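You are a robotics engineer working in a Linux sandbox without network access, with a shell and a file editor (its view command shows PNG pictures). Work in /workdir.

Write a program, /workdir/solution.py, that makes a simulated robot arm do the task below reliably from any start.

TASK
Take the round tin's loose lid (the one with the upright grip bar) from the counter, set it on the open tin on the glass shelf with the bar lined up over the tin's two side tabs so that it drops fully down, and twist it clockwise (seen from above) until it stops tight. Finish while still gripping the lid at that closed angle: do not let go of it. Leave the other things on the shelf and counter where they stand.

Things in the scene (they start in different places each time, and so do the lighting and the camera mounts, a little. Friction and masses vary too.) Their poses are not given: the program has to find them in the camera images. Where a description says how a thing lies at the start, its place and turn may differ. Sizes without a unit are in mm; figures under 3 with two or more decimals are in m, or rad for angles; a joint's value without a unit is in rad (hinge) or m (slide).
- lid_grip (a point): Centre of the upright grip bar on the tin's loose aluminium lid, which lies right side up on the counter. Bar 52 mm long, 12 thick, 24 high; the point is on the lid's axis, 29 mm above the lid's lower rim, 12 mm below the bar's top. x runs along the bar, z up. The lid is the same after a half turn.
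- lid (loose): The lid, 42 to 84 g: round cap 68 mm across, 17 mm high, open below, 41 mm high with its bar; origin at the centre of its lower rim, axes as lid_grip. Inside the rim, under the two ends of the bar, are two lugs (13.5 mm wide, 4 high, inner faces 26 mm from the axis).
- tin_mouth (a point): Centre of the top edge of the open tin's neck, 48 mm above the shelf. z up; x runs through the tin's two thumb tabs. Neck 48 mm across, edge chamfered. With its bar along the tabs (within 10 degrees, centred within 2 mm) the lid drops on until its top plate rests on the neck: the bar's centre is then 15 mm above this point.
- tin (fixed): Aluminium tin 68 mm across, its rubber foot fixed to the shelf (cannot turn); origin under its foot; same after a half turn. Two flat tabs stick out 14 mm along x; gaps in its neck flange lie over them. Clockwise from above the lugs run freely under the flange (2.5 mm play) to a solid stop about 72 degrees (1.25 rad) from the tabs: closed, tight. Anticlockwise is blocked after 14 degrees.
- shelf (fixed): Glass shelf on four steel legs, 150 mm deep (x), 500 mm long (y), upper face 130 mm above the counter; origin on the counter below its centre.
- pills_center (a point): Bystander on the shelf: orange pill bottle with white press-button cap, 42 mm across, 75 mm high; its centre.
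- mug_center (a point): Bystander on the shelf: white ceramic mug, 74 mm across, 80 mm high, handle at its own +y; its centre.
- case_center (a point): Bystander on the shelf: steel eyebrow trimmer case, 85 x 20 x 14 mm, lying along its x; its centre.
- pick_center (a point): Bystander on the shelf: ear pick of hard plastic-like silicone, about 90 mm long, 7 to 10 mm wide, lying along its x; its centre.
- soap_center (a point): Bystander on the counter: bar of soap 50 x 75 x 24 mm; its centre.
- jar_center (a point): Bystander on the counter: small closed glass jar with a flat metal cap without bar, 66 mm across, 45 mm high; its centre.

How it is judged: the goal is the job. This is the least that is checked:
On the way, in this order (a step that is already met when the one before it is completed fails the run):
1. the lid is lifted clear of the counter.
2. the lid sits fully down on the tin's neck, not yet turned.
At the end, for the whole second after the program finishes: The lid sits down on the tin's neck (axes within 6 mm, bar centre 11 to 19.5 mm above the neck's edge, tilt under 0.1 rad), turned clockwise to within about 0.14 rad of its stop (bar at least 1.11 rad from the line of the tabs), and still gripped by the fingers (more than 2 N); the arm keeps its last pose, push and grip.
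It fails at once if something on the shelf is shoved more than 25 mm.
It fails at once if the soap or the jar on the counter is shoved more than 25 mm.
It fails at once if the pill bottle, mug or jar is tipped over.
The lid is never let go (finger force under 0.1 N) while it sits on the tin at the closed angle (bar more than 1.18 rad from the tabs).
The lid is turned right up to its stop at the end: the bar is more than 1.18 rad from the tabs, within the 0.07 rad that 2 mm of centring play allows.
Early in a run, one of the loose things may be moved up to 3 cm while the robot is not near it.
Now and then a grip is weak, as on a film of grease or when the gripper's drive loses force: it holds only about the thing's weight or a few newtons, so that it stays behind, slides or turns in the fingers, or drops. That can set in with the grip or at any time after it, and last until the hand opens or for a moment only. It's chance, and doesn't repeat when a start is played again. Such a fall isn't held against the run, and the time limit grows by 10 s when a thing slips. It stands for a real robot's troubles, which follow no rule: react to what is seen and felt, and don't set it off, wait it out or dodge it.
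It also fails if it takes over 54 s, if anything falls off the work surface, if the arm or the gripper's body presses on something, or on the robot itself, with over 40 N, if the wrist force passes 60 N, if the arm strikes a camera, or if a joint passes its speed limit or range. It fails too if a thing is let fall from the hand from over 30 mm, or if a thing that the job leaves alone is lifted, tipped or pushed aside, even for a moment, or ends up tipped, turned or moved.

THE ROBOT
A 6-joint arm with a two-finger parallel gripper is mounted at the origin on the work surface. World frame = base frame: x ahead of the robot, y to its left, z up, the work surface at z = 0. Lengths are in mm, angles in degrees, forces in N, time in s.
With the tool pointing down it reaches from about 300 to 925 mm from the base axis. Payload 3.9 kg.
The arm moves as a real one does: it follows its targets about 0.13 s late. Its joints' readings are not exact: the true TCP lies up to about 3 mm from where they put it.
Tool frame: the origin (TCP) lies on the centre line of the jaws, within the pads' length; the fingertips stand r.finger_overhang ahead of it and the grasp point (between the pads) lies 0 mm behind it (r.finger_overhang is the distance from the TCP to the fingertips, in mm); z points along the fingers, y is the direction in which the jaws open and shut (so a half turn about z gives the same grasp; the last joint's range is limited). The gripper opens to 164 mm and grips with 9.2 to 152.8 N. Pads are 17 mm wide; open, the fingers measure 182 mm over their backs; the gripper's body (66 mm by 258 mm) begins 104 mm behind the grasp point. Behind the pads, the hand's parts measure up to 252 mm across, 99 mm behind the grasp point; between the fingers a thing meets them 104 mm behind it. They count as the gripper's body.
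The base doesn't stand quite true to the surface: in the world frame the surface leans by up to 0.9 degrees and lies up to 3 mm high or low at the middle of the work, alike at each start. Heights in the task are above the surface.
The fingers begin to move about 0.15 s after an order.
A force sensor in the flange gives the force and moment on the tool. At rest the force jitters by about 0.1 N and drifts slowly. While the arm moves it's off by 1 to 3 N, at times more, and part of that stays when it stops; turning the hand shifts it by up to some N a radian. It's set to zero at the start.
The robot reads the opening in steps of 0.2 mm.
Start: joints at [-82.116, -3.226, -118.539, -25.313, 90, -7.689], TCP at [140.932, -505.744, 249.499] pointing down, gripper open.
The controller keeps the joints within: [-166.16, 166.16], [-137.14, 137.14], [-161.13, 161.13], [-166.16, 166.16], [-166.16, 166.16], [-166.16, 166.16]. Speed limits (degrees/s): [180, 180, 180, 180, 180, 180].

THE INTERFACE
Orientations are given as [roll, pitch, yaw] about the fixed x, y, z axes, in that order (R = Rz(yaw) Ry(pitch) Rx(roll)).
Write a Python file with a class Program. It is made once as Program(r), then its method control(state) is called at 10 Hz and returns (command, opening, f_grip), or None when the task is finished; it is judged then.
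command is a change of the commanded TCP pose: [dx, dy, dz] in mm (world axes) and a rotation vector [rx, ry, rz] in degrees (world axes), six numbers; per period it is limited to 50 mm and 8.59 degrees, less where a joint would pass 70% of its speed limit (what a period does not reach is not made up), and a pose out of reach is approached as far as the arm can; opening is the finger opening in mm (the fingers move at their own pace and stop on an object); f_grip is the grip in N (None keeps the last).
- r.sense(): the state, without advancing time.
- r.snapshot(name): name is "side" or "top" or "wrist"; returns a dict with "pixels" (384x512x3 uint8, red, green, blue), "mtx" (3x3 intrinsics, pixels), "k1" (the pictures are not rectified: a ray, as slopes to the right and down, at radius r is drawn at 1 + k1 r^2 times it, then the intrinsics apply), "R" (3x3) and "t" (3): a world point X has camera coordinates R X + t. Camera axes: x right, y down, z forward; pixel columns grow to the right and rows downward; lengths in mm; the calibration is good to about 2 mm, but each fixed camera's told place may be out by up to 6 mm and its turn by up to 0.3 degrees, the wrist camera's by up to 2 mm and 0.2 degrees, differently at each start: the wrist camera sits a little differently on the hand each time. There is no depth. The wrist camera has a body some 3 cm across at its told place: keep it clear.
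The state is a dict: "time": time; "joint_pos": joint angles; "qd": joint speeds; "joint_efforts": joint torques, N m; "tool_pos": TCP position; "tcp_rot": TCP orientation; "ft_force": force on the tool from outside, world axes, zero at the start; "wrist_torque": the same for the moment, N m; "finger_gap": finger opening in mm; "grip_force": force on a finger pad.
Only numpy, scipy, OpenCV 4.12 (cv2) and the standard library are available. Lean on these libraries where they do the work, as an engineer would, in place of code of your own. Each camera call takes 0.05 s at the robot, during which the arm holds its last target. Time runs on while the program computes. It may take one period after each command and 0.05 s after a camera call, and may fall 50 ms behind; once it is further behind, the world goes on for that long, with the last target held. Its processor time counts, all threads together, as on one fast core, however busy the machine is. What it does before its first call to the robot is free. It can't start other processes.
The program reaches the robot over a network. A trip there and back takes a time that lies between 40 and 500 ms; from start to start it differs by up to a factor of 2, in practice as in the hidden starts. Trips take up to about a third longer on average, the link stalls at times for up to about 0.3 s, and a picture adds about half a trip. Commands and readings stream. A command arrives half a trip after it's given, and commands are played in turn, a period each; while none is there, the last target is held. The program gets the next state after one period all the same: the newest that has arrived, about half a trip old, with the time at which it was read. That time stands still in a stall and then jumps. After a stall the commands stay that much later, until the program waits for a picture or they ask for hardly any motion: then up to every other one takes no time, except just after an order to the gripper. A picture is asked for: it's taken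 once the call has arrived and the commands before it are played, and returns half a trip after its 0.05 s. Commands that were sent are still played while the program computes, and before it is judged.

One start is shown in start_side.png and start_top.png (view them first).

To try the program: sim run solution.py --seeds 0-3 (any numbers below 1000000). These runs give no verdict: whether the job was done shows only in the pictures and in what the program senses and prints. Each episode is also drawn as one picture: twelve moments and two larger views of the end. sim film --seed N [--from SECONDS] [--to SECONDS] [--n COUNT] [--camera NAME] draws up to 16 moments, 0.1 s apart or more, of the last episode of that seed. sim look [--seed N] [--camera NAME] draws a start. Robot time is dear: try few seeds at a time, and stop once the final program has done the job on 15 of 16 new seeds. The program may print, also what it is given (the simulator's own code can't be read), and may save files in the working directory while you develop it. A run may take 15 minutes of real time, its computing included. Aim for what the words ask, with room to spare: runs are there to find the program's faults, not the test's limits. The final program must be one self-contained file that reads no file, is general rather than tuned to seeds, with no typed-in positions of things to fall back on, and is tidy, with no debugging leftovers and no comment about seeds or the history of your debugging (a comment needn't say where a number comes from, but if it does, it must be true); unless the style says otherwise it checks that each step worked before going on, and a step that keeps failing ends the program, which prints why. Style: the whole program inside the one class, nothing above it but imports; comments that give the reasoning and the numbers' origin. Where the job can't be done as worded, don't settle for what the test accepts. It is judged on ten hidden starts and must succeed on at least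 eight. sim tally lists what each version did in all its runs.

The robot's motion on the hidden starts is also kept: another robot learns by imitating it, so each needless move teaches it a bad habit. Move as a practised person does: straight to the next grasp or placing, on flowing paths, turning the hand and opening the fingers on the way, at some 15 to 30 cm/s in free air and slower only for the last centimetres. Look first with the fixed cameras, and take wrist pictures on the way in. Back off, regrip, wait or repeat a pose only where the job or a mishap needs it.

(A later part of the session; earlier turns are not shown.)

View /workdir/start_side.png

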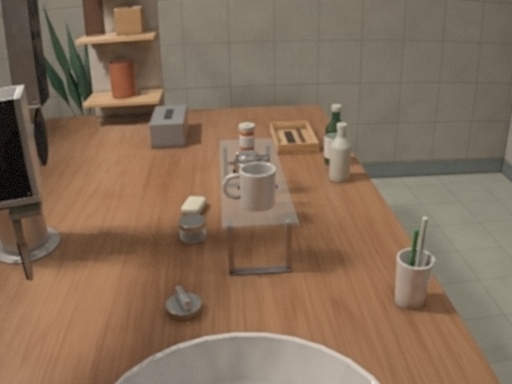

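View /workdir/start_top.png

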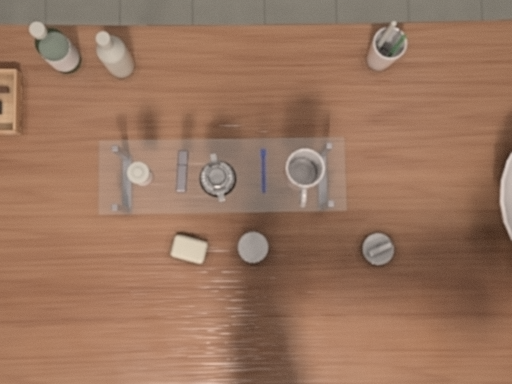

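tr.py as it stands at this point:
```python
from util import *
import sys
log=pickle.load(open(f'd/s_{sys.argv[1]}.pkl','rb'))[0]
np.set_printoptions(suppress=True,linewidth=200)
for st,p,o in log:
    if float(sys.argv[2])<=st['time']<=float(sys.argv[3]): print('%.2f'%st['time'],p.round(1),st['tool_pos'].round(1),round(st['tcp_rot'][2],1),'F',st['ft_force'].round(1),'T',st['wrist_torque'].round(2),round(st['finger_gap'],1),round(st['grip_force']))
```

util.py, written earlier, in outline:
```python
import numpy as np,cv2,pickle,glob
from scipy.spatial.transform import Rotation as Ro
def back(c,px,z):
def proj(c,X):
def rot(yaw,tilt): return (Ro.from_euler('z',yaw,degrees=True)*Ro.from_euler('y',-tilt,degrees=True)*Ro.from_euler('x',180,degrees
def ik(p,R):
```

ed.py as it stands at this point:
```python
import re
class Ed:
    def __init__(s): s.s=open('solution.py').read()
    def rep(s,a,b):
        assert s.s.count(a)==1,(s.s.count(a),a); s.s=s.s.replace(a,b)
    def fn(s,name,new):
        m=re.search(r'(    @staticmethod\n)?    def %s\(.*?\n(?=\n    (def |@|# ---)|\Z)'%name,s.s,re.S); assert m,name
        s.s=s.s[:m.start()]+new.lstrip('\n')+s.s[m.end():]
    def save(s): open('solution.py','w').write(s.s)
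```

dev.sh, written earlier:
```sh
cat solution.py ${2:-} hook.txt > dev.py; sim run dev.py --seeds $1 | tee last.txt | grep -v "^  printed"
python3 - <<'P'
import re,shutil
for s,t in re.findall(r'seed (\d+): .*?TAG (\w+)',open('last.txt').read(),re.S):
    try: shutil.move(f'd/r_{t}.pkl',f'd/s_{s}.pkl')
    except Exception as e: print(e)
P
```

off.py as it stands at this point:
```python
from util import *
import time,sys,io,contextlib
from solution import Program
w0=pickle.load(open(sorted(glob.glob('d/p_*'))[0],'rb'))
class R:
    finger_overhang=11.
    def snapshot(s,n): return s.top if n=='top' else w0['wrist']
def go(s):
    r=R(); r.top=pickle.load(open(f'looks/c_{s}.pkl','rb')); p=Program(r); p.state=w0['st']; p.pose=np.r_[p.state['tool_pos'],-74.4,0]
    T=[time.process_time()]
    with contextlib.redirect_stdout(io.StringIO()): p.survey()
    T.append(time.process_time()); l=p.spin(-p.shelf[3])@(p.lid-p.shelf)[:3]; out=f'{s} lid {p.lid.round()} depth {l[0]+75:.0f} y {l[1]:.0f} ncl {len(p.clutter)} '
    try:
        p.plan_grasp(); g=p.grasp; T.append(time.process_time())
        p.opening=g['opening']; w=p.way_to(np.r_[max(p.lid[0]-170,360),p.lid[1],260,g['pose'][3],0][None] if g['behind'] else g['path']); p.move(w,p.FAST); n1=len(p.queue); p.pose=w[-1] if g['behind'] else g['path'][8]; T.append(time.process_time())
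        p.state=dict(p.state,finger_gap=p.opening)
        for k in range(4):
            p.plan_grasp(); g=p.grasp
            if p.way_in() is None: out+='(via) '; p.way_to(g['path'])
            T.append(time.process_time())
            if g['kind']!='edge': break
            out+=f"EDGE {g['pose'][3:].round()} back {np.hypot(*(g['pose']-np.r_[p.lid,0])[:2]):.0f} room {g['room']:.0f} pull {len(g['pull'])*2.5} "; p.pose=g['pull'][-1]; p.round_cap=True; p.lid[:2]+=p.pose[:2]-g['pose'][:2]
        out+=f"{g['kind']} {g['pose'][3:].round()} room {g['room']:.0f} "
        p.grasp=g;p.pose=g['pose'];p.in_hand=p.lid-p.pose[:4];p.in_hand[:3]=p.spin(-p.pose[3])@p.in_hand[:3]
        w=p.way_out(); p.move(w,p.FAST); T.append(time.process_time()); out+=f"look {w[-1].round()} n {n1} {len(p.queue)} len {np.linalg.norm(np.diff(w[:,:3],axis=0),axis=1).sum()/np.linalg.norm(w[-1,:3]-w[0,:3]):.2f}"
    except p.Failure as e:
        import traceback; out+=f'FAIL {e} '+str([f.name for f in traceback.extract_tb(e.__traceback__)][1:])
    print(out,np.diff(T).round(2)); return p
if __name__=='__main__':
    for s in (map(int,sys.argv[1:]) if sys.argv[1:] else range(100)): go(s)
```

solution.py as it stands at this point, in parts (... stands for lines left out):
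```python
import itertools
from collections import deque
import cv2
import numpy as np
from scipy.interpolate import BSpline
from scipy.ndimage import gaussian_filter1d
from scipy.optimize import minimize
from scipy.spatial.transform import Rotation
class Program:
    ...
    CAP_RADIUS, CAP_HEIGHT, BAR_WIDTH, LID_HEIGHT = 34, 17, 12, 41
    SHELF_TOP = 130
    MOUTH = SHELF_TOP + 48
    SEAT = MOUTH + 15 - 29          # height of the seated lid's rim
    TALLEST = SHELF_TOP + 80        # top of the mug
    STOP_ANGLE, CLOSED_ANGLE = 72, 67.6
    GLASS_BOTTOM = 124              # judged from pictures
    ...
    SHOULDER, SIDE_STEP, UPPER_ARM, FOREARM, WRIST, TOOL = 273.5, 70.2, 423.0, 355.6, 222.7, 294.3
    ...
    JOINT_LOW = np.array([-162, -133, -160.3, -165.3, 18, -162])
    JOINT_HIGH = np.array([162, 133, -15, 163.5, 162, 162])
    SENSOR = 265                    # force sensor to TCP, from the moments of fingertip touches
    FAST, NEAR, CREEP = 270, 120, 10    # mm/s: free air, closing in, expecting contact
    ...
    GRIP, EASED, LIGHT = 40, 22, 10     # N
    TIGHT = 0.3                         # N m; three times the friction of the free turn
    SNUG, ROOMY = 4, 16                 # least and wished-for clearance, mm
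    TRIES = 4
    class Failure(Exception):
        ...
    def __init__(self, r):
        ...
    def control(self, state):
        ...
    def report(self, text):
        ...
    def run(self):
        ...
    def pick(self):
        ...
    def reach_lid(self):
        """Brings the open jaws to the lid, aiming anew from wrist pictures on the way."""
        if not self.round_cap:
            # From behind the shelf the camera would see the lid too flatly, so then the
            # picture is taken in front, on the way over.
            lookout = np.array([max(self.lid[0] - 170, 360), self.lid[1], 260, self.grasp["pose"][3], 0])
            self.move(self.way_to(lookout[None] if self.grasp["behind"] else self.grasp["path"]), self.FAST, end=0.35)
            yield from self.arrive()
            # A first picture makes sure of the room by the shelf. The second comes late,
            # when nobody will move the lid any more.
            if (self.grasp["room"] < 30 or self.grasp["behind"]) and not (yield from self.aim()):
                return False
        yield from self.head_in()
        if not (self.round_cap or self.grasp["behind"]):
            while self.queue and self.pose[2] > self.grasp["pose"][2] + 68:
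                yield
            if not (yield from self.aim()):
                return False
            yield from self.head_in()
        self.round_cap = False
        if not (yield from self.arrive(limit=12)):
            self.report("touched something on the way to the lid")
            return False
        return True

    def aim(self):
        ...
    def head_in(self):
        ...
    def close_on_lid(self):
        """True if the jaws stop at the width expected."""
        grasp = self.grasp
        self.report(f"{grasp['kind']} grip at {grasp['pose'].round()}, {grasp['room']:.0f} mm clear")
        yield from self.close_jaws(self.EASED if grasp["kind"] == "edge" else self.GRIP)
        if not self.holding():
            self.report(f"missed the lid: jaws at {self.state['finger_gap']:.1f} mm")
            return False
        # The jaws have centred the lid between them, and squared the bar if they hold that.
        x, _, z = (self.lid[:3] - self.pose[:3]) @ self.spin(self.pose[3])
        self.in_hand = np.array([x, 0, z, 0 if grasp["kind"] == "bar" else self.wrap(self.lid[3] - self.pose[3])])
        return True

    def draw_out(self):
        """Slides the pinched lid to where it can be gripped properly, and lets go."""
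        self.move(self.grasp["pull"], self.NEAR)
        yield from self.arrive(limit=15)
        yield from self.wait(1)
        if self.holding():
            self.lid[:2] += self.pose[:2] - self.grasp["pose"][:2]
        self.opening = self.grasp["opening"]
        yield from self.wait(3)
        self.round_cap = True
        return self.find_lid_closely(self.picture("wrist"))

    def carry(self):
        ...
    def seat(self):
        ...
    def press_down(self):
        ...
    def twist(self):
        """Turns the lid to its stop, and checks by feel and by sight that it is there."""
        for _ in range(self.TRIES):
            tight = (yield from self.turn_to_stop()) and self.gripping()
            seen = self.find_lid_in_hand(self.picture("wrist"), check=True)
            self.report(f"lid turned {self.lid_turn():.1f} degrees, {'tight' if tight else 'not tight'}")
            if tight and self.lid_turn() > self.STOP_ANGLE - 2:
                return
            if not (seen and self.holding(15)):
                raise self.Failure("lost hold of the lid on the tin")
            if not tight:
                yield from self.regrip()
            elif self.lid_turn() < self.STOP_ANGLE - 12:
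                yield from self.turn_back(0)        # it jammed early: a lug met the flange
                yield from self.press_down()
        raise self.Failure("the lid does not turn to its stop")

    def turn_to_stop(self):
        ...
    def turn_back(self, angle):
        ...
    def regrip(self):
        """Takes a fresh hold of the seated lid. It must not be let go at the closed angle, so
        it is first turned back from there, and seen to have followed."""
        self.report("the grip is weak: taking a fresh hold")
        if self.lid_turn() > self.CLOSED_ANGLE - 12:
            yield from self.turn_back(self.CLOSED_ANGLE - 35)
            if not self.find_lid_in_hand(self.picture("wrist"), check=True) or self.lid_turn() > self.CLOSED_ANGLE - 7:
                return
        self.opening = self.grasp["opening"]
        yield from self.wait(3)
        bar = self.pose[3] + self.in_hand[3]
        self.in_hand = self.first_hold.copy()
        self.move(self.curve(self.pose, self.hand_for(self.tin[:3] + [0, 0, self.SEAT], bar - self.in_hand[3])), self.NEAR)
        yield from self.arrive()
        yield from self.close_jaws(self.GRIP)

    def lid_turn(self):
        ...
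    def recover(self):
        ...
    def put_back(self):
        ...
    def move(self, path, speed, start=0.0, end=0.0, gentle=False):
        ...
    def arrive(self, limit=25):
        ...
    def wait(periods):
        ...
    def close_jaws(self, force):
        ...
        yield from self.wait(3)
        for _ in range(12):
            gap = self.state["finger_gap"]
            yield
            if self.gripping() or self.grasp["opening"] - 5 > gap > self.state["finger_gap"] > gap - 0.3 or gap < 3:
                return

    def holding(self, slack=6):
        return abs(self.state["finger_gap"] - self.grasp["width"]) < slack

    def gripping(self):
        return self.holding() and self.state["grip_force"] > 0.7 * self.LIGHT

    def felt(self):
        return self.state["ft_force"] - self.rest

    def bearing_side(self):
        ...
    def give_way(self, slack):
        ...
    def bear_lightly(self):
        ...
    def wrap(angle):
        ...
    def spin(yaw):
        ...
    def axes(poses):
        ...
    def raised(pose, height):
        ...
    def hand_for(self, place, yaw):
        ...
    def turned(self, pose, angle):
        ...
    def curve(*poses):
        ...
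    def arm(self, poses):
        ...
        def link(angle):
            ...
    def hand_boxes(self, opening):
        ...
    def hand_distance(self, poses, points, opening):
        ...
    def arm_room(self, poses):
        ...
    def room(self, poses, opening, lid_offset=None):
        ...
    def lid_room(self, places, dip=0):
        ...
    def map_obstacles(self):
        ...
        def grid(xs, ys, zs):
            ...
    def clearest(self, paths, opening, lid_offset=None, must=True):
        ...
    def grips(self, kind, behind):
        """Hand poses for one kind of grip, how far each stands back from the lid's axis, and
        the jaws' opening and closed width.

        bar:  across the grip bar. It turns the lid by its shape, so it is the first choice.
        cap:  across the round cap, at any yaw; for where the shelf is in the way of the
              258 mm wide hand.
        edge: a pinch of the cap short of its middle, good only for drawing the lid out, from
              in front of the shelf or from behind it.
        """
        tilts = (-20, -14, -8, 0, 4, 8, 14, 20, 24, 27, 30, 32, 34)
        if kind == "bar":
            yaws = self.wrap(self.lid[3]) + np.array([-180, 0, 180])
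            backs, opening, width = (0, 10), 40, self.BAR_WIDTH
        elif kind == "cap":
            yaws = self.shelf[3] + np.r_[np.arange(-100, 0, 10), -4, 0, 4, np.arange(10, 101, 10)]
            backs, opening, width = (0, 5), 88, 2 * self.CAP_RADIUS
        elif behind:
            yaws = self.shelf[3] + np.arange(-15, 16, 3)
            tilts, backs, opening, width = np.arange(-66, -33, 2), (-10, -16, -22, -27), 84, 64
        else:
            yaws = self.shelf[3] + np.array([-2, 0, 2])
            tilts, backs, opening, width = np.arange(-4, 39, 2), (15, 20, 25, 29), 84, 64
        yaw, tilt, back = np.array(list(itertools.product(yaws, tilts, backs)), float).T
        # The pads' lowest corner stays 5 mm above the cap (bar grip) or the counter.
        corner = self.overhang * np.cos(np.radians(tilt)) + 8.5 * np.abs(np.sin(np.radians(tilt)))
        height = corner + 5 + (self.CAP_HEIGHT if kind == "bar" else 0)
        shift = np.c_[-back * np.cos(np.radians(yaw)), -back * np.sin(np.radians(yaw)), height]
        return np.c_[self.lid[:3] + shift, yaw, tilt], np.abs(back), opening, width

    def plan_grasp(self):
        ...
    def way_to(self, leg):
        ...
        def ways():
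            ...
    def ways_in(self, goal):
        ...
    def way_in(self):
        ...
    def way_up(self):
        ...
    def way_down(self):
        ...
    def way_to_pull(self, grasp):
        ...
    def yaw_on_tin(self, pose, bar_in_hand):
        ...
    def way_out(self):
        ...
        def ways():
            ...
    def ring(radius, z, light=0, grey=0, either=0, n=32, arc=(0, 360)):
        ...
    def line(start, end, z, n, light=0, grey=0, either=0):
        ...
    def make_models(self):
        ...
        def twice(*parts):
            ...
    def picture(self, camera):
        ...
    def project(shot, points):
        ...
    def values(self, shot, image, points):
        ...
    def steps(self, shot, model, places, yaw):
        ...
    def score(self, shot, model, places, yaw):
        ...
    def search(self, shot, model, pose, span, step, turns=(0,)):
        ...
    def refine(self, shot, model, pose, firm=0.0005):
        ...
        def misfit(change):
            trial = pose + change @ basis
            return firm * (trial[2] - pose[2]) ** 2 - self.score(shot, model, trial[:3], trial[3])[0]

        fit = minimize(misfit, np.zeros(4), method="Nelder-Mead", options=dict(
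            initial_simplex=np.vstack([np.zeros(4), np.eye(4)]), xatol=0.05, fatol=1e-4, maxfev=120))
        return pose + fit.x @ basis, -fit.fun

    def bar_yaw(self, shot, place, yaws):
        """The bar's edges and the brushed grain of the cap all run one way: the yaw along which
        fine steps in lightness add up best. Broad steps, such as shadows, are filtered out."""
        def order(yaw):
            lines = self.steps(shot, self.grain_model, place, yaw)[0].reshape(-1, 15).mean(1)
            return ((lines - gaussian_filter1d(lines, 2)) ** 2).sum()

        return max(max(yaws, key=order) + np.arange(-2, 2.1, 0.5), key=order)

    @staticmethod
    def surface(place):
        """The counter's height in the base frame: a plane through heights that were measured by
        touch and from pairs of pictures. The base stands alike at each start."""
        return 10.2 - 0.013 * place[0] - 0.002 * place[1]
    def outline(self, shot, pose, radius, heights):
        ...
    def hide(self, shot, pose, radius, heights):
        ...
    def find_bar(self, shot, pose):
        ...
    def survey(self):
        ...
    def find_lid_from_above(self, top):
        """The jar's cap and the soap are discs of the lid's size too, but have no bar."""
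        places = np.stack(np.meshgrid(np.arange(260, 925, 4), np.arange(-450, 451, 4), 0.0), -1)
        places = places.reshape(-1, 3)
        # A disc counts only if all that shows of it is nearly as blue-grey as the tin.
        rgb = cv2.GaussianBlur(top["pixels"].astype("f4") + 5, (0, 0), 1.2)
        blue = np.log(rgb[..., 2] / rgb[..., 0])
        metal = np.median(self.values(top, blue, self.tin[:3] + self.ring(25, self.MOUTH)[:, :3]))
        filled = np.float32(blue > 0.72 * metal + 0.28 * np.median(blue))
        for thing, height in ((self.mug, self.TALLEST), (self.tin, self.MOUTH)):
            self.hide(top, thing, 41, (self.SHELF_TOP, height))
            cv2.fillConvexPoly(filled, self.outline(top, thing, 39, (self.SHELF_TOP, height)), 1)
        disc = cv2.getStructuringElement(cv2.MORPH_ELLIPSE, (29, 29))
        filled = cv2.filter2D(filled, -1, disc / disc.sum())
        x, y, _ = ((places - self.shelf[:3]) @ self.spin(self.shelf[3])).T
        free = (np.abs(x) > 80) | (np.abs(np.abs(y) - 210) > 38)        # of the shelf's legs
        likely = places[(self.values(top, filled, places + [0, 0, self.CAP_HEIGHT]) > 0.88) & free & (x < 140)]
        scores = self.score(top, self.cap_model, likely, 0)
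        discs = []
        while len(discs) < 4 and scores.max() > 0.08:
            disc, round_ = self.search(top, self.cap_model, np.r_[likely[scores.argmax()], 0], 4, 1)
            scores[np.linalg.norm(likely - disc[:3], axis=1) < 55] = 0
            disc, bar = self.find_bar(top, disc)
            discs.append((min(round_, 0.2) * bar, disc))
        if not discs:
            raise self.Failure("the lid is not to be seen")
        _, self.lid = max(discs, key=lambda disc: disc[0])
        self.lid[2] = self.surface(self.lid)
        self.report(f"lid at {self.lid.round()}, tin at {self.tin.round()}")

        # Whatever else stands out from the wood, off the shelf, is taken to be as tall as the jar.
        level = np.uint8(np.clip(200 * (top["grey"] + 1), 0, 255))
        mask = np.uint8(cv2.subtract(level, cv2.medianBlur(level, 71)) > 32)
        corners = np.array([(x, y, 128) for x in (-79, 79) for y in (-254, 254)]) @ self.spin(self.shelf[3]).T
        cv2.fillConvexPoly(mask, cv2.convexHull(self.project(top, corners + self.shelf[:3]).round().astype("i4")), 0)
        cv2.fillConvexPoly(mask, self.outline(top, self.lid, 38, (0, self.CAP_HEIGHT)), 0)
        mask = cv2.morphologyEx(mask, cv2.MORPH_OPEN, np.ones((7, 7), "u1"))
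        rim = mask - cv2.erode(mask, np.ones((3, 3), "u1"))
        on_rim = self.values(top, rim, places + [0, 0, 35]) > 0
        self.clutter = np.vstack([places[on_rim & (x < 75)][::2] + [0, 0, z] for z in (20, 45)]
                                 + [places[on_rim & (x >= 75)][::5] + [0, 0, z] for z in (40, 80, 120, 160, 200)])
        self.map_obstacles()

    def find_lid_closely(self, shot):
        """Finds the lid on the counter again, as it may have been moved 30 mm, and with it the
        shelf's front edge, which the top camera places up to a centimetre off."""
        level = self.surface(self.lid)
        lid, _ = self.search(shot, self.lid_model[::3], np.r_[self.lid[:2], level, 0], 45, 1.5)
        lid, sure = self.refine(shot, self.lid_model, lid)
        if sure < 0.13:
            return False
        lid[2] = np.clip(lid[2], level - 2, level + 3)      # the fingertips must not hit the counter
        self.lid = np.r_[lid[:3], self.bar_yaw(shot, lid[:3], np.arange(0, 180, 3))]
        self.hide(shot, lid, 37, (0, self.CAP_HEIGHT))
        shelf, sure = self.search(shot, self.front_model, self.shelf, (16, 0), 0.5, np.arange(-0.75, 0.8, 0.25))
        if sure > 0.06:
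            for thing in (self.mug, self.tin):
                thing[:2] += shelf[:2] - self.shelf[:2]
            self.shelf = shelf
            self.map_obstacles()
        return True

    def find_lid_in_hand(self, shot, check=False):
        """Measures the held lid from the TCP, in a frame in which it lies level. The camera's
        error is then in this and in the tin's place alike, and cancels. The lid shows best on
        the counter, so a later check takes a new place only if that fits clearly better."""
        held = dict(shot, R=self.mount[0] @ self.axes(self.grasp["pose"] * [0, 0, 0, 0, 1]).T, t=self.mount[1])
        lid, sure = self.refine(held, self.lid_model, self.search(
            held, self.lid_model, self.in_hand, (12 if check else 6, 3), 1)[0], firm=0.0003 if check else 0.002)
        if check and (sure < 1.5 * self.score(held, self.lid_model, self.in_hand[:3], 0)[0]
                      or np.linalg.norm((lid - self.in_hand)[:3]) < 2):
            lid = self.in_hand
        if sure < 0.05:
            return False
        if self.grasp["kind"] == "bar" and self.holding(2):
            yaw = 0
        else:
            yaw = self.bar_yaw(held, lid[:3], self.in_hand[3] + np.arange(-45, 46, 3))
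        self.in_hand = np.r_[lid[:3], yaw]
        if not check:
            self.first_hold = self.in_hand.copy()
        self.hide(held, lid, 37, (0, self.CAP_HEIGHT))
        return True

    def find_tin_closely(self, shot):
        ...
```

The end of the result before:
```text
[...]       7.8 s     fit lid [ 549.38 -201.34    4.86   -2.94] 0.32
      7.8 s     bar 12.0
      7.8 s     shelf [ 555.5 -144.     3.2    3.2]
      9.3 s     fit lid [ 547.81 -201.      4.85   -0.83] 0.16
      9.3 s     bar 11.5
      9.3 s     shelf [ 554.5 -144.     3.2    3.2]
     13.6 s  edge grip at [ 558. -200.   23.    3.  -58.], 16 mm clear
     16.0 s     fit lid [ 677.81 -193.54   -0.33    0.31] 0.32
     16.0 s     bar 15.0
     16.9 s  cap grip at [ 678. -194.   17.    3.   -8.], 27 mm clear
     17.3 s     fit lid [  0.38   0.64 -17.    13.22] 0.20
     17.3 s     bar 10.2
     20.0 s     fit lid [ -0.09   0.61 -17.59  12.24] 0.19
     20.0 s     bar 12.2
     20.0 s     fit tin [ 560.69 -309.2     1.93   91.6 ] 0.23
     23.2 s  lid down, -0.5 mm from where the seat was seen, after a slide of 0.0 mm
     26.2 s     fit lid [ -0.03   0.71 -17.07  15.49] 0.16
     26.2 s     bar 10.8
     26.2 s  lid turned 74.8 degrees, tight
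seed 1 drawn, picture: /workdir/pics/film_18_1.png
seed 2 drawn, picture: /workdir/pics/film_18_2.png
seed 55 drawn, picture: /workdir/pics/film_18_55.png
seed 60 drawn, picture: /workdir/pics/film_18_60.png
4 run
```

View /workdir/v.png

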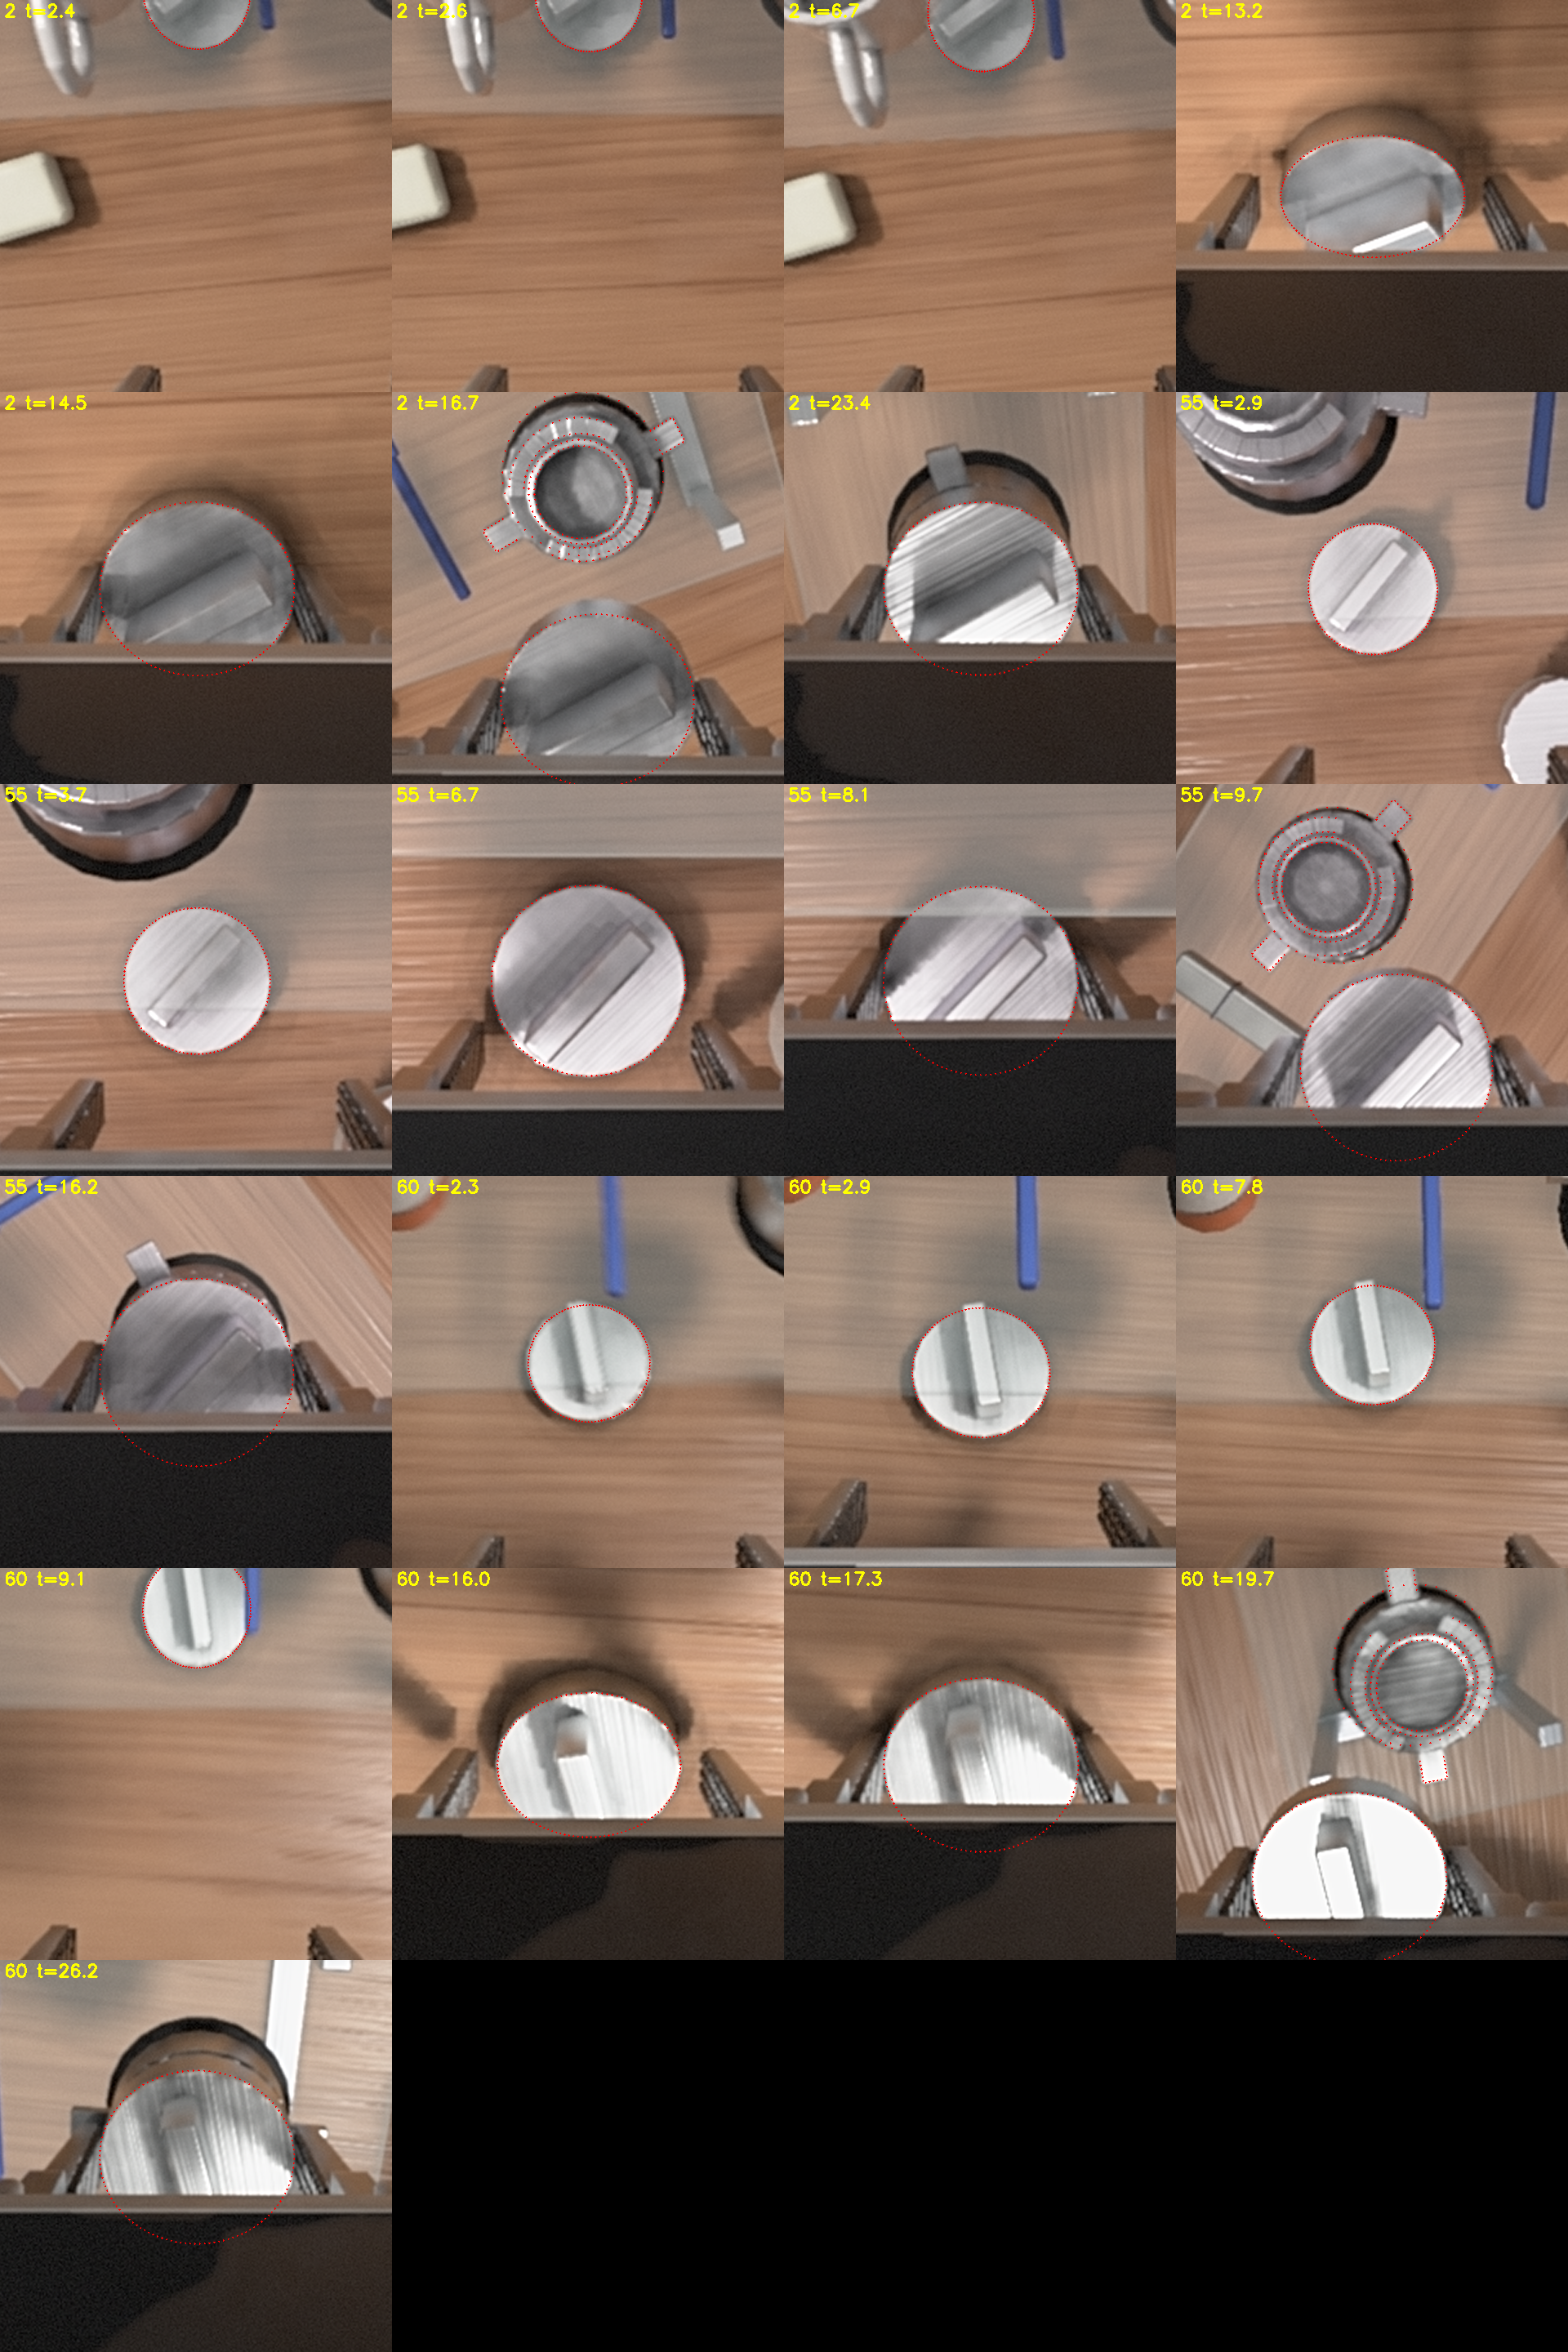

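```bash
cd /workdir; python3 tr.py 60 4.3 6.1; sim film --seed 60 --from 4.3 --to 5.8 --n 8 --camera wrist; python3 - <<'E'
from util import *
for s in (1,55,2):
    log=pickle.load(open(f'd/s_{s}.pkl','rb'))[0]; t=np.array([l[0]['time'] for l in log]);P=np.array([l[0]['tool_pos'] for l in log])
    T=np.arange(0,t[-1],.2); Q=np.array([np.interp(T,t,c) for c in P.T]).T; print(s,*(np.linalg.norm(np.diff(Q,axis=0),axis=1)*5).round().astype(int))
E
```

View /workdir/pics/part_3_60.png

View /workdir/pics/film_18_2.png

```text
4.33 [ 503.3 -213.9   24.7    3.    35.9] [ 496.9 -214.6   33.2] 3.1 F [0.4 6.4 1.8] T [-0.18  1.4   0.01] 84.0 0
4.42 [ 504.1 -213.8   23.8    3.    36. ] [ 500.1 -214.3   29.2] 3.1 F [0.3 6.4 2.7] T [-0.19  1.4   0.01] 84.0 0
4.53 [ 504.1 -213.8   23.8    3.    36. ] [ 502.3 -214.1   26.5] 3.0 F [-0.1  6.   2. ] T [-0.18  1.4   0.02] 84.0 0
4.63 [ 504.1 -213.8   23.8    3.    36. ] [ 503.5 -214.    25. ] 3.0 F [0.1 6.  2.1] T [-0.17  1.41  0.01] 84.0 0
4.73 [ 504.1 -213.8   23.8    3.    36. ] [ 504.  -214.    24.4] 3.0 F [-0.2  6.3  2.2] T [-0.18  1.42  0.01] 84.0 0
4.83 [ 504.1 -213.8   23.8    3.    36. ] [ 504.1 -214.    24.2] 3.0 F [-0.2  6.3  2.2] T [-0.19  1.41  0.01] 74.9 0
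4.93 [ 504.1 -213.8   23.8    3.    36. ] [ 504.2 -214.    24.1] 3.0 F [-0.1  6.2  2.3] T [-0.19  1.41 -0.  ] 60.5 0
5.03 [ 504.1 -213.8   23.8    3.    36. ] [ 504.4 -214.    24.6] 3.0 F [-1.6  6.5  9.8] T [-0.15  0.59 -0.05] 51.4 17
5.13 [ 504.1 -213.8   23.8    3.    36. ] [ 504.6 -213.8   24.9] 3.1 F [-1.7  7.1  9.2] T [0.   0.58 0.1 ] 49.9 17
5.23 [ 504.1 -213.8   23.8    3.    36. ] [ 504.6 -213.8   24.9] 3.1 F [-1.7  7.4  9.1] T [0.05 0.61 0.12] 49.9 17
5.33 [ 504.1 -213.8   23.8    3.    36. ] [ 504.6 -213.8   24.9] 3.1 F [-2.   7.2  9. ] T [0.04 0.62 0.12] 49.9 17
5.42 [ 504.1 -213.8   23.8    3.    36. ] [ 504.7 -213.8   24.9] 3.1 F [-1.8  7.2  9. ] T [0.05 0.61 0.12] 49.9 17
5.53 [ 504.1 -213.8   23.8    3.    36. ] [ 504.6 -213.8   24.9] 3.1 F [-1.7  7.1  9. ] T [0.05 0.63 0.12] 49.9 17
5.62 [ 504.1 -213.8   23.8    3.    36. ] [ 504.7 -213.8   24.9] 3.1 F [-1.9  7.1  9.3] T [0.04 0.62 0.13] 49.9 17
5.73 [ 504.1 -213.8   23.8    3.    36. ] [ 504.6 -213.8   24.9] 3.1 F [-1.9  7.1  9.2] T [0.04 0.61 0.12] 49.9 17
5.83 [ 504.1 -213.8   23.8    3.    36. ] [ 504.7 -213.8   25. ] 3.1 F [-1.8  7.   8.9] T [0.04 0.62 0.12] 49.9 17
5.92 [ 504.1 -213.8   23.8    3.    36. ] [ 504.7 -213.8   24.9] 3.1 F [-2.   7.   9.1] T [0.05 0.62 0.12] 49.9 17
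6.03 [ 504.1 -213.8   23.8    3.    36. ] [ 504.7 -213.8   24.9] 3.1 F [-2.   7.2  9.1] T [0.03 0.62 0.14] 49.9 17
picture: /workdir/pics/part_3_60.png
1 0 0 12 102 204 255 251 259 261 261 260 238 128 58 67 90 61 44 81 84 84 89 56 21 4 0 0 24 133 229 256 257 255 214 99 37 28 67 102 105 73 31 11 11 11 10 10 10 10 10 9 6 3 1 3 5 5 4 4 1 1 1 2 3 0 1
55 0 0 0 35 139 236 261 262 263 263 263 263 262 260 199 116 44 88 94 64 48 85 97 66 30 9 1 1 30 77 96 69 24 2 1 15 42 42 19 4 0 6 77 184 248 219 172 164 156 82 82 33 54 94 108 83 42 16 9 11 10 10 10 10 10 10 6 2 3 4 3 3 2 2 0 0 0 0 1 2 1
2 0 0 0 13 114 226 263 265 266 266 266 239 121 18 40 159 249 259 267 269 269 252 149 54 4 67 184 251 261 261 261 261 260 182 145 14 49 162 246 268 269 268 268 265 228 131 111 116 95 79 116 116 117 112 72 32 8 1 1 43 96 114 115 105 62 17 3 5 16 27 21 6 2 1 43 169 244 267 267 264 260 268 236 106 29 13 57 96 108 81 40 15 10 11 10 7 6 10 10 10 10 10 5 4 2 3 3 2 2 2 1 0 2 3 1 2
```

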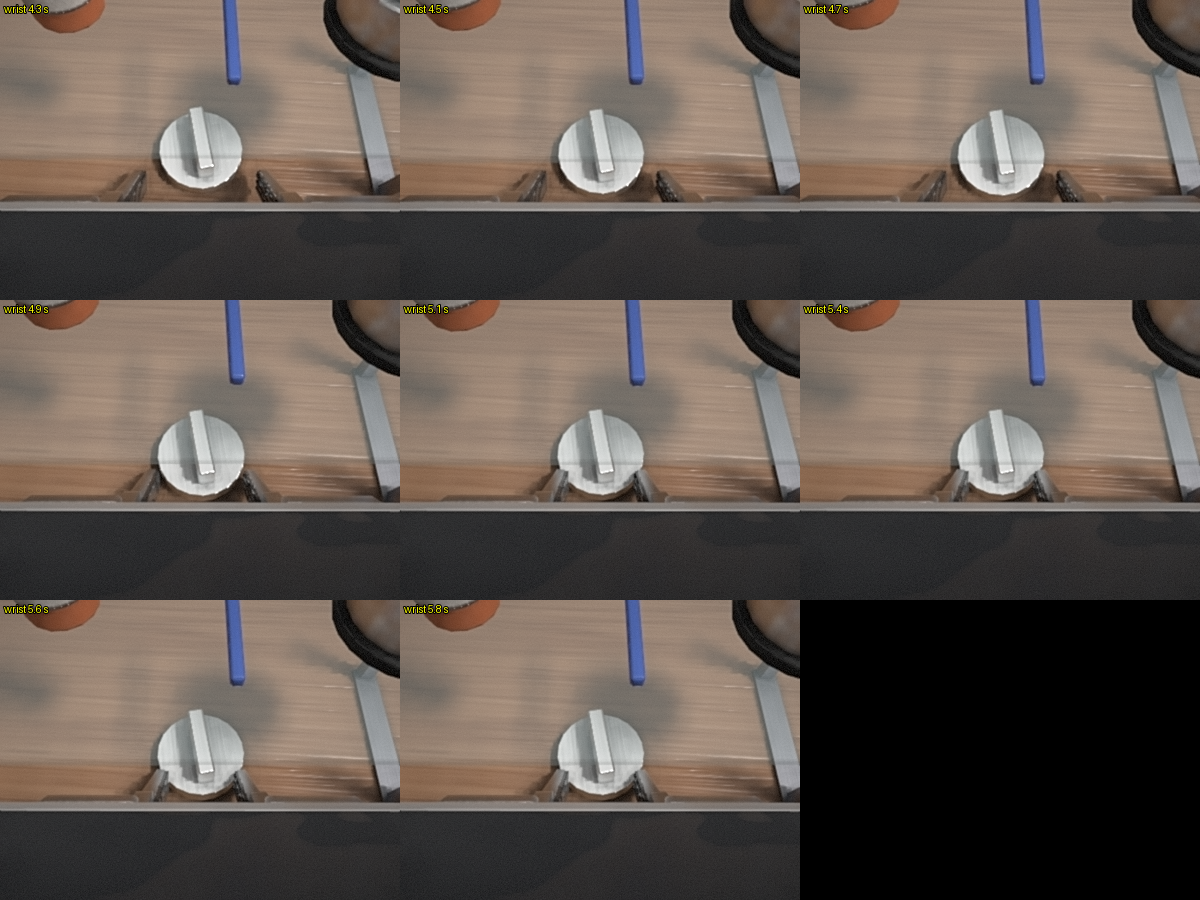

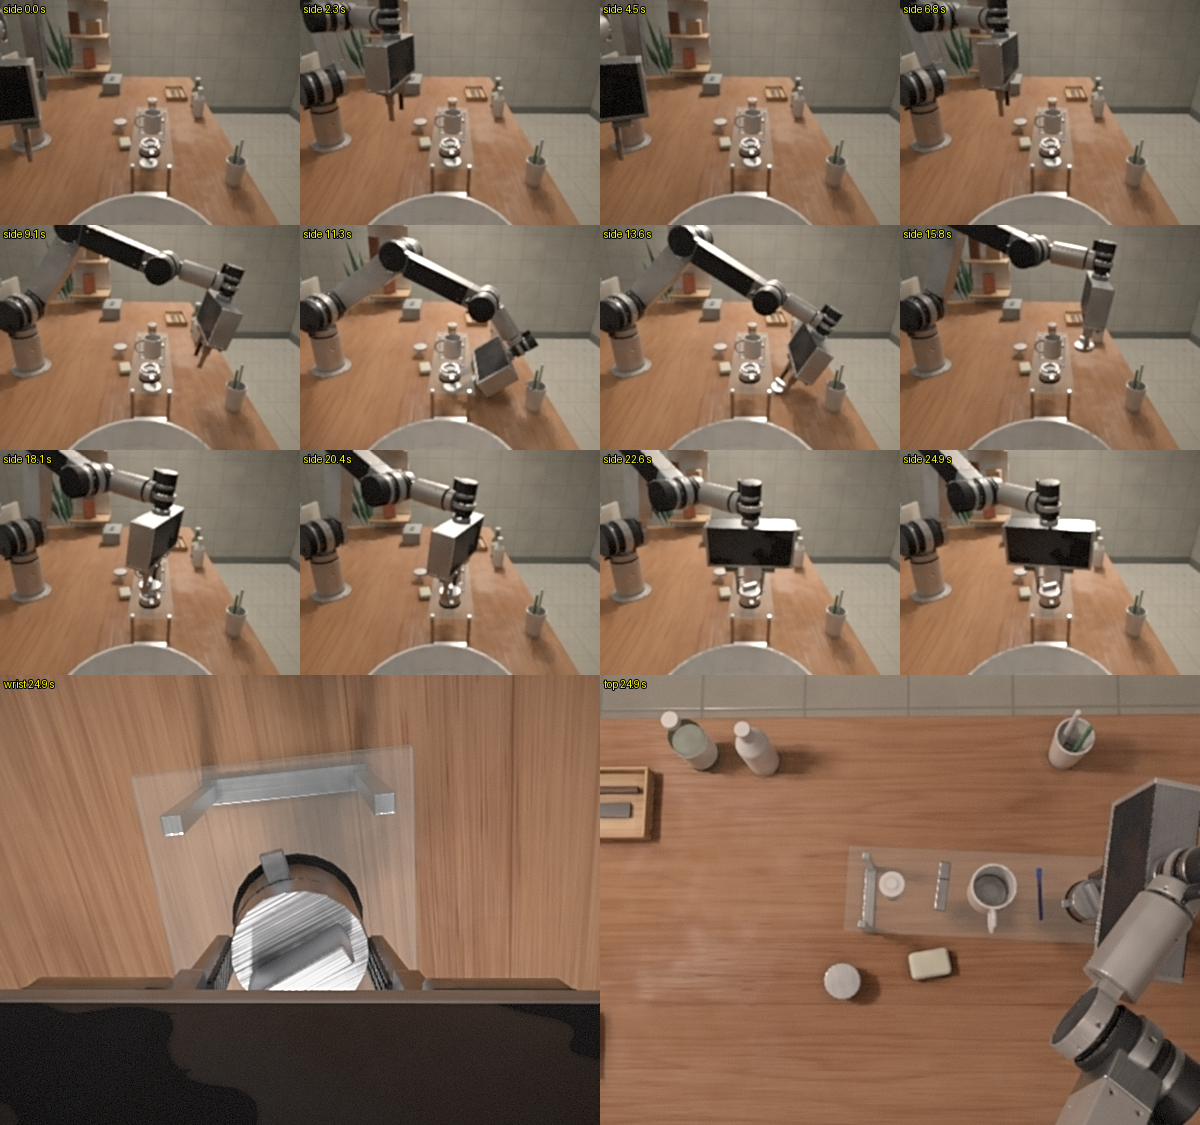

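```bash
cd /workdir; python3 - <<'E'
from ed import Ed
e=Ed()
e.rep("max(self.lid[0] - 170, 360)","max(self.lid[0] - 125, 360)")
e.rep('''            # From behind the shelf the camera would see the lid too flatly, so then the
            # picture is taken in front, on the way over.
''','''            # If the hand is to come from behind the shelf, it first looks from in front.
''')
e.rep('''        if not (self.round_cap or self.grasp["behind"]):
''','''        if not self.round_cap:
''')
e.rep('''            if not (yield from self.aim()):
                return False
            yield from self.head_in()
''','''            # From behind, the view is so flat that the lid may be hidden.
            if not (yield from self.aim()) and not self.grasp["behind"]:
                return False
            yield from self.head_in()
''')
e.rep("(-10, -16, -22, -27), 84, 64","(-10, -16, -22), 84, 58")
e.rep("(15, 20, 25, 29), 84, 64","(15, 20, 25, 29), 84, 58")
e.fn('holding','''
    def holding(self, slack=6):
        """Whether the jaws stand at the lid's width, which for a pinch is a chord of the cap."""
        return abs(self.state["finger_gap"] - self.grasp["width"]) < (12 if self.grasp["kind"] == "edge" else slack)
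''')
e.rep('''        yield from self.close_jaws(self.EASED if grasp["kind"] == "edge" else self.GRIP)
''','''        force = self.EASED if grasp["kind"] == "edge" else self.GRIP
        yield from self.close_jaws(force)
        if self.holding() and not self.gripping():
            self.report("the grip is weak: taking a fresh hold")
            yield from self.open_jaws()
            yield from self.close_jaws(force)
''')
e.fn('close_jaws','''
    def open_jaws(self):
        self.opening = self.grasp["opening"]
        yield from self.wait(4)

    def close_jaws(self, force):
        """Returns when the pads press, or the jaws have stood still for three readings."""
        self.opening, self.force = 0.0, force
        yield from self.wait(3)
        gaps = {}
        for _ in range(15):
            gaps[self.state["time"]] = gap = self.state["finger_gap"]
            if self.state["grip_force"] > 0.7 * self.LIGHT or sum(abs(g - gap) < 0.5 for g in gaps.values()) > 2:
                return
            yield
''')
e.rep('''        self.opening = self.grasp["opening"]
        yield from self.wait(3)
        self.round_cap = True''','''        yield from self.open_jaws()
        self.round_cap = True''')
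e.rep('''        self.opening = self.grasp["opening"]
        yield from self.wait(3)
        bar =''','''        yield from self.open_jaws()
        bar =''')
e.rep('''        self.opening = self.grasp["opening"]
        if self.pose[2] < self.grasp["path"][0, 2]:
            yield from self.wait(2)
''','''        yield from self.open_jaws()
        if self.pose[2] < self.grasp["path"][0, 2]:
''')
e.rep('''    def bar_yaw(self, shot, place, yaws):''','''    def bar_yaw(self, shot, place, yaws, known=None):''')
e.rep('''Broad steps, such as shadows, are filtered out."""''','''Broad steps, such as shadows, are filtered out.
        A known yaw is kept unless another is clearly better."""''')
e.rep('''        return max(max(yaws, key=order) + np.arange(-2, 2.1, 0.5), key=order)
''','''        best = max(max(yaws, key=order) + np.arange(-2, 2.1, 0.5), key=order)
        return best if known is None or order(best) > 1.5 * order(known) else known
''')
e.rep("np.arange(-45, 46, 3))","np.arange(-45, 46, 3), self.in_hand[3])")
e.rep("if sure > 0.06:","if sure > 0.06 and not self.grasp[\"behind\"] or sure > 0.15:")
e.rep("self.lid_turn() > self.STOP_ANGLE - 2:","self.lid_turn() > self.STOP_ANGLE - 2.5:")
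i=e.s.index("        # Whatever else stands out"); j=e.s.index("    def find_lid_closely")
e.s=e.s[:i].rstrip()+'''
        self.find_clutter(top, places, behind=x > 75)

    def find_clutter(self, top, places, behind):
        """Whatever else stands out from the wood, off the shelf, is an obstacle: as low as the
        soap if it is yellowish, else as tall as the jar, or as a bottle if behind the shelf."""
        level = np.uint8(np.clip(200 * (top["grey"] + 1), 0, 255))
        mask = np.uint8(cv2.subtract(level, cv2.medianBlur(level, 71)) > 32)
        corners = np.array([(x, y, 128) for x in (-79, 79) for y in (-254, 254)]) @ self.spin(self.shelf[3]).T
        cv2.fillConvexPoly(mask, cv2.convexHull(self.project(top, corners + self.shelf[:3]).round().astype("i4")), 0)
        cv2.fillConvexPoly(mask, self.outline(top, self.lid, 38, (0, self.CAP_HEIGHT)), 0)
        mask = cv2.morphologyEx(mask, cv2.MORPH_OPEN, np.ones((7, 7), "u1"))
        count, labels = cv2.connectedComponents(mask)
        yellow = np.log((top["pixels"][..., 1] + 5.0) / (top["pixels"][..., 2] + 5.0))
        neutral = np.median(self.values(top, yellow, self.tin[:3] + self.ring(25, self.MOUTH)[:, :3]))
        rims = self.values(top, labels * (1 - cv2.erode(mask, np.ones((3, 3), "u1"))), places + [0, 0, 35])
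        self.clutter = np.empty((0, 3))
        for label in range(1, count):
            rim = rims == label
            if behind[rim].any():
                spots, heights = places[rim][::5], range(40, 201, 40)
            else:
                soap = np.percentile(yellow[labels == label], 20) > neutral + 0.08
                spots, heights = places[rim][::2], (28,) if soap else (24, 49)
            self.clutter = np.vstack([self.clutter] + [spots + [0, 0, z] for z in heights])
        self.map_obstacles()

'''+e.s[j:]
e.save()
s=open('off.py').read().replace("-170","-125").replace("ncl {len(p.clutter)}","ncl {(p.clutter[:,2]==28).sum()} {(p.clutter[:,2]==49).sum()} {(p.clutter[:,2]==200).sum()}")
open('off.py','w').write(s)
E
export OMP_NUM_THREADS=1 OPENBLAS_NUM_THREADS=1; python3 off.py > o.txt; grep -E "FAIL|^66" o.txt; sed 's/.*ncl//' o.txt | awk '{printf "%s/%s/%s ",$1,$2,$3}'; echo;  bash dev.sh 100-107 | grep -vE "^ +[0-9.]+ s     |TAG|drawn"
```

```text
66 lid [520. -80.   4. 136.] depth 37 y -128 ncl 0 40 25 EDGE [ 2. 26.] back 29 room 8 pull 32.5 cap [ 2. 24.] room 9 FAIL there is no clear way for the arm ['way_out', 'clearest'] [0.17 0.06 0.   0.05 0.03]
0/41/25 0/32/23 0/36/20 0/40/9 19/19/23 0/38/26 0/26/19 18/16/11 0/32/22 0/33/26 20/21/28 0/37/26 0/36/20 0/41/16 20/18/17 0/30/19 19/17/26 0/32/23 19/19/24 19/19/23 0/37/22 0/37/14 18/18/10 17/15/18 21/14/19 16/17/15 0/36/29 19/20/22 0/40/17 15/18/21 0/37/29 20/19/28 21/20/22 18/18/27 0/31/22 16/21/27 19/20/22 14/17/25 0/34/15 19/18/21 20/20/25 23/19/15 0/39/15 18/18/27 16/22/17 0/40/22 0/36/22 20/12/34 21/16/27 20/15/12 0/41/22 0/37/22 18/21/17 0/31/23 0/37/19 16/17/24 17/19/25 17/20/21 0/31/22 0/41/12 0/34/25 16/18/11 0/37/23 19/18/12 0/33/21 18/15/22 0/40/25 17/18/25 0/38/24 0/40/24 21/21/25 0/36/16 18/19/15 19/19/18 0/35/8 22/19/23 17/16/21 18/19/24 19/18/28 0/34/13 20/16/12 23/18/23 0/37/19 19/19/25 0/41/23 23/19/23 20/17/27 17/15/22 16/18/21 0/39/24 20/19/25 0/36/24 0/36/11 0/33/35 0/25/26 20/21/24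 0/32/21 0/37/22 0/40/24 0/35/18 
seed 100: ran (15.27 s, 0.08 s of it while the program computed)
  peaks (forces smoothed over 0.04 s; joint_speed as a share of its limit): {'wrist_N': 24.39, 'joint_speed': 0.49}
      0.0 s  lid at [453.  91.   4. 176.], tin at [641. -92.   2.  69.]
      5.0 s  bar grip at [456. 103.  36.  -5.   0.], 32 mm clear
     10.9 s  lid down, +0.9 mm from where the seat was seen, after a slide of 0.0 mm
     13.8 s  lid turned 73.3 degrees, tight
seed 101: ran (16.24 s, 0.18 s of it while the program computed)
  peaks (forces smoothed over 0.04 s; joint_speed as a share of its limit): {'wrist_N': 22.0, 'joint_speed': 0.44}
      0.0 s  lid at [453. 108.   4.  64.], tin at [ 600. -168.    3.  157.]
      5.5 s  cap grip at [430. 114.  21.  -4.   4.], 21 mm clear
     11.5 s  lid down, +2.3 mm from where the seat was seen, after a slide of 0.0 mm
     14.7 s  lid turned 75.7 degrees, tight
seed 102: ran (14.05 s, 0.23 s of it while the program computed)
  peaks (forces smoothed over 0.04 s; joint_speed as a share of its limit): {'wrist_N': 21.21, 'joint_speed': 0.36}
      0.0 s  lid at [ 337. -293.    6.  160.], tin at [ 621. -143.    2.   11.]
      3.7 s  bar grip at [ 311. -299.   39.  -21.    0.], 103 mm clear
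      9.7 s  lid down, +0.8 mm from where the seat was seen, after a slide of 0.0 mm
     12.5 s  lid turned 73.3 degrees, tight
seed 103: ran (17.64 s, 0.09 s of it while the program computed)
  peaks (forces smoothed over 0.04 s; joint_speed as a share of its limit): {'wrist_N': 11.06, 'joint_speed': 0.47}
      0.0 s  lid at [541. 247.   3.  96.], tin at [ 621. -268.    3.   31.]
      6.0 s  bar grip at [528. 232.  35. -85.   0.], 27 mm clear
     13.3 s  lid down, +1.6 mm from where the seat was seen, after a slide of 0.0 mm
     16.2 s  lid turned 73.3 degrees, tight
seed 104: ran (14.12 s, 0.12 s of it while the program computed)
  peaks (forces smoothed over 0.04 s; joint_speed as a share of its limit): {'wrist_N': 17.5, 'joint_speed': 0.45}
      0.0 s  lid at [ 395. -205.    5.   36.], tin at [644. -63.   2. 162.]
      4.0 s  bar grip at [ 401. -207.   39.   38.    0.], 59 mm clear
      9.7 s  lid down, +2.7 mm from where the seat was seen, after a slide of 0.0 mm
     12.6 s  lid turned 73.3 degrees, tight
seed 105: ran (34.23 s, 0.19 s of it while the program computed)
  peaks (forces smoothed over 0.04 s; joint_speed as a share of its limit): {'wrist_N': 21.81, 'joint_speed': 0.48}
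      0.0 s  lid at [467. 294.   4.  40.], tin at [615. 135.   2.   8.]
      6.2 s  bar grip at [465. 305.  40.  44.  32.], 13 mm clear
     12.3 s  the lid did not come to rest on the neck
     17.5 s  lid down, -1.8 mm from where the seat was seen, after a slide of 0.0 mm
     21.5 s  lid turned 71.1 degrees, not tight
     21.5 s  the grip is weak: taking a fresh hold
     27.3 s  lid turned 71.2 degrees, not tight
     27.3 s  the grip is weak: taking a fresh hold
     32.7 s  lid turned 82.8 degrees, tight
seed 106: ran (15.33 s, 0.19 s of it while the program computed)
  peaks (forces smoothed over 0.04 s; joint_speed as a share of its limit): {'wrist_N': 19.9, 'joint_speed': 0.4}
      0.0 s  lid at [ 546. -265.    4.  116.], tin at [646.  26.   2. 124.]
      4.4 s  cap grip at [ 545. -260.   22.   -0.   14.], 16 mm clear
     10.9 s  lid down, +0.9 mm from where the seat was seen, after a slide of 0.0 mm
     13.8 s  lid turned 73.3 degrees, tight
seed 107: stopped at 21.39 s: the force at the wrist passed 60 N (21.39 s, 0.14 s of it while the program computed)
  peaks (forces smoothed over 0.04 s; joint_speed as a share of its limit): {'wrist_N': 61.58, 'joint_speed': 0.35}
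      0.0 s  lid at [ 375. -216.    6.  136.], tin at [604.  90.   2.  94.]
      3.8 s  bar grip at [ 380. -209.   39.  -44.    0.], 50 mm clear
     11.0 s  the lid did not come to rest on the neck
     12.7 s  the lid is no longer held as it should be
     16.3 s  lid at [436. 141.   4. 140.], tin at [608.  98.   1.  90.]
8 run
```

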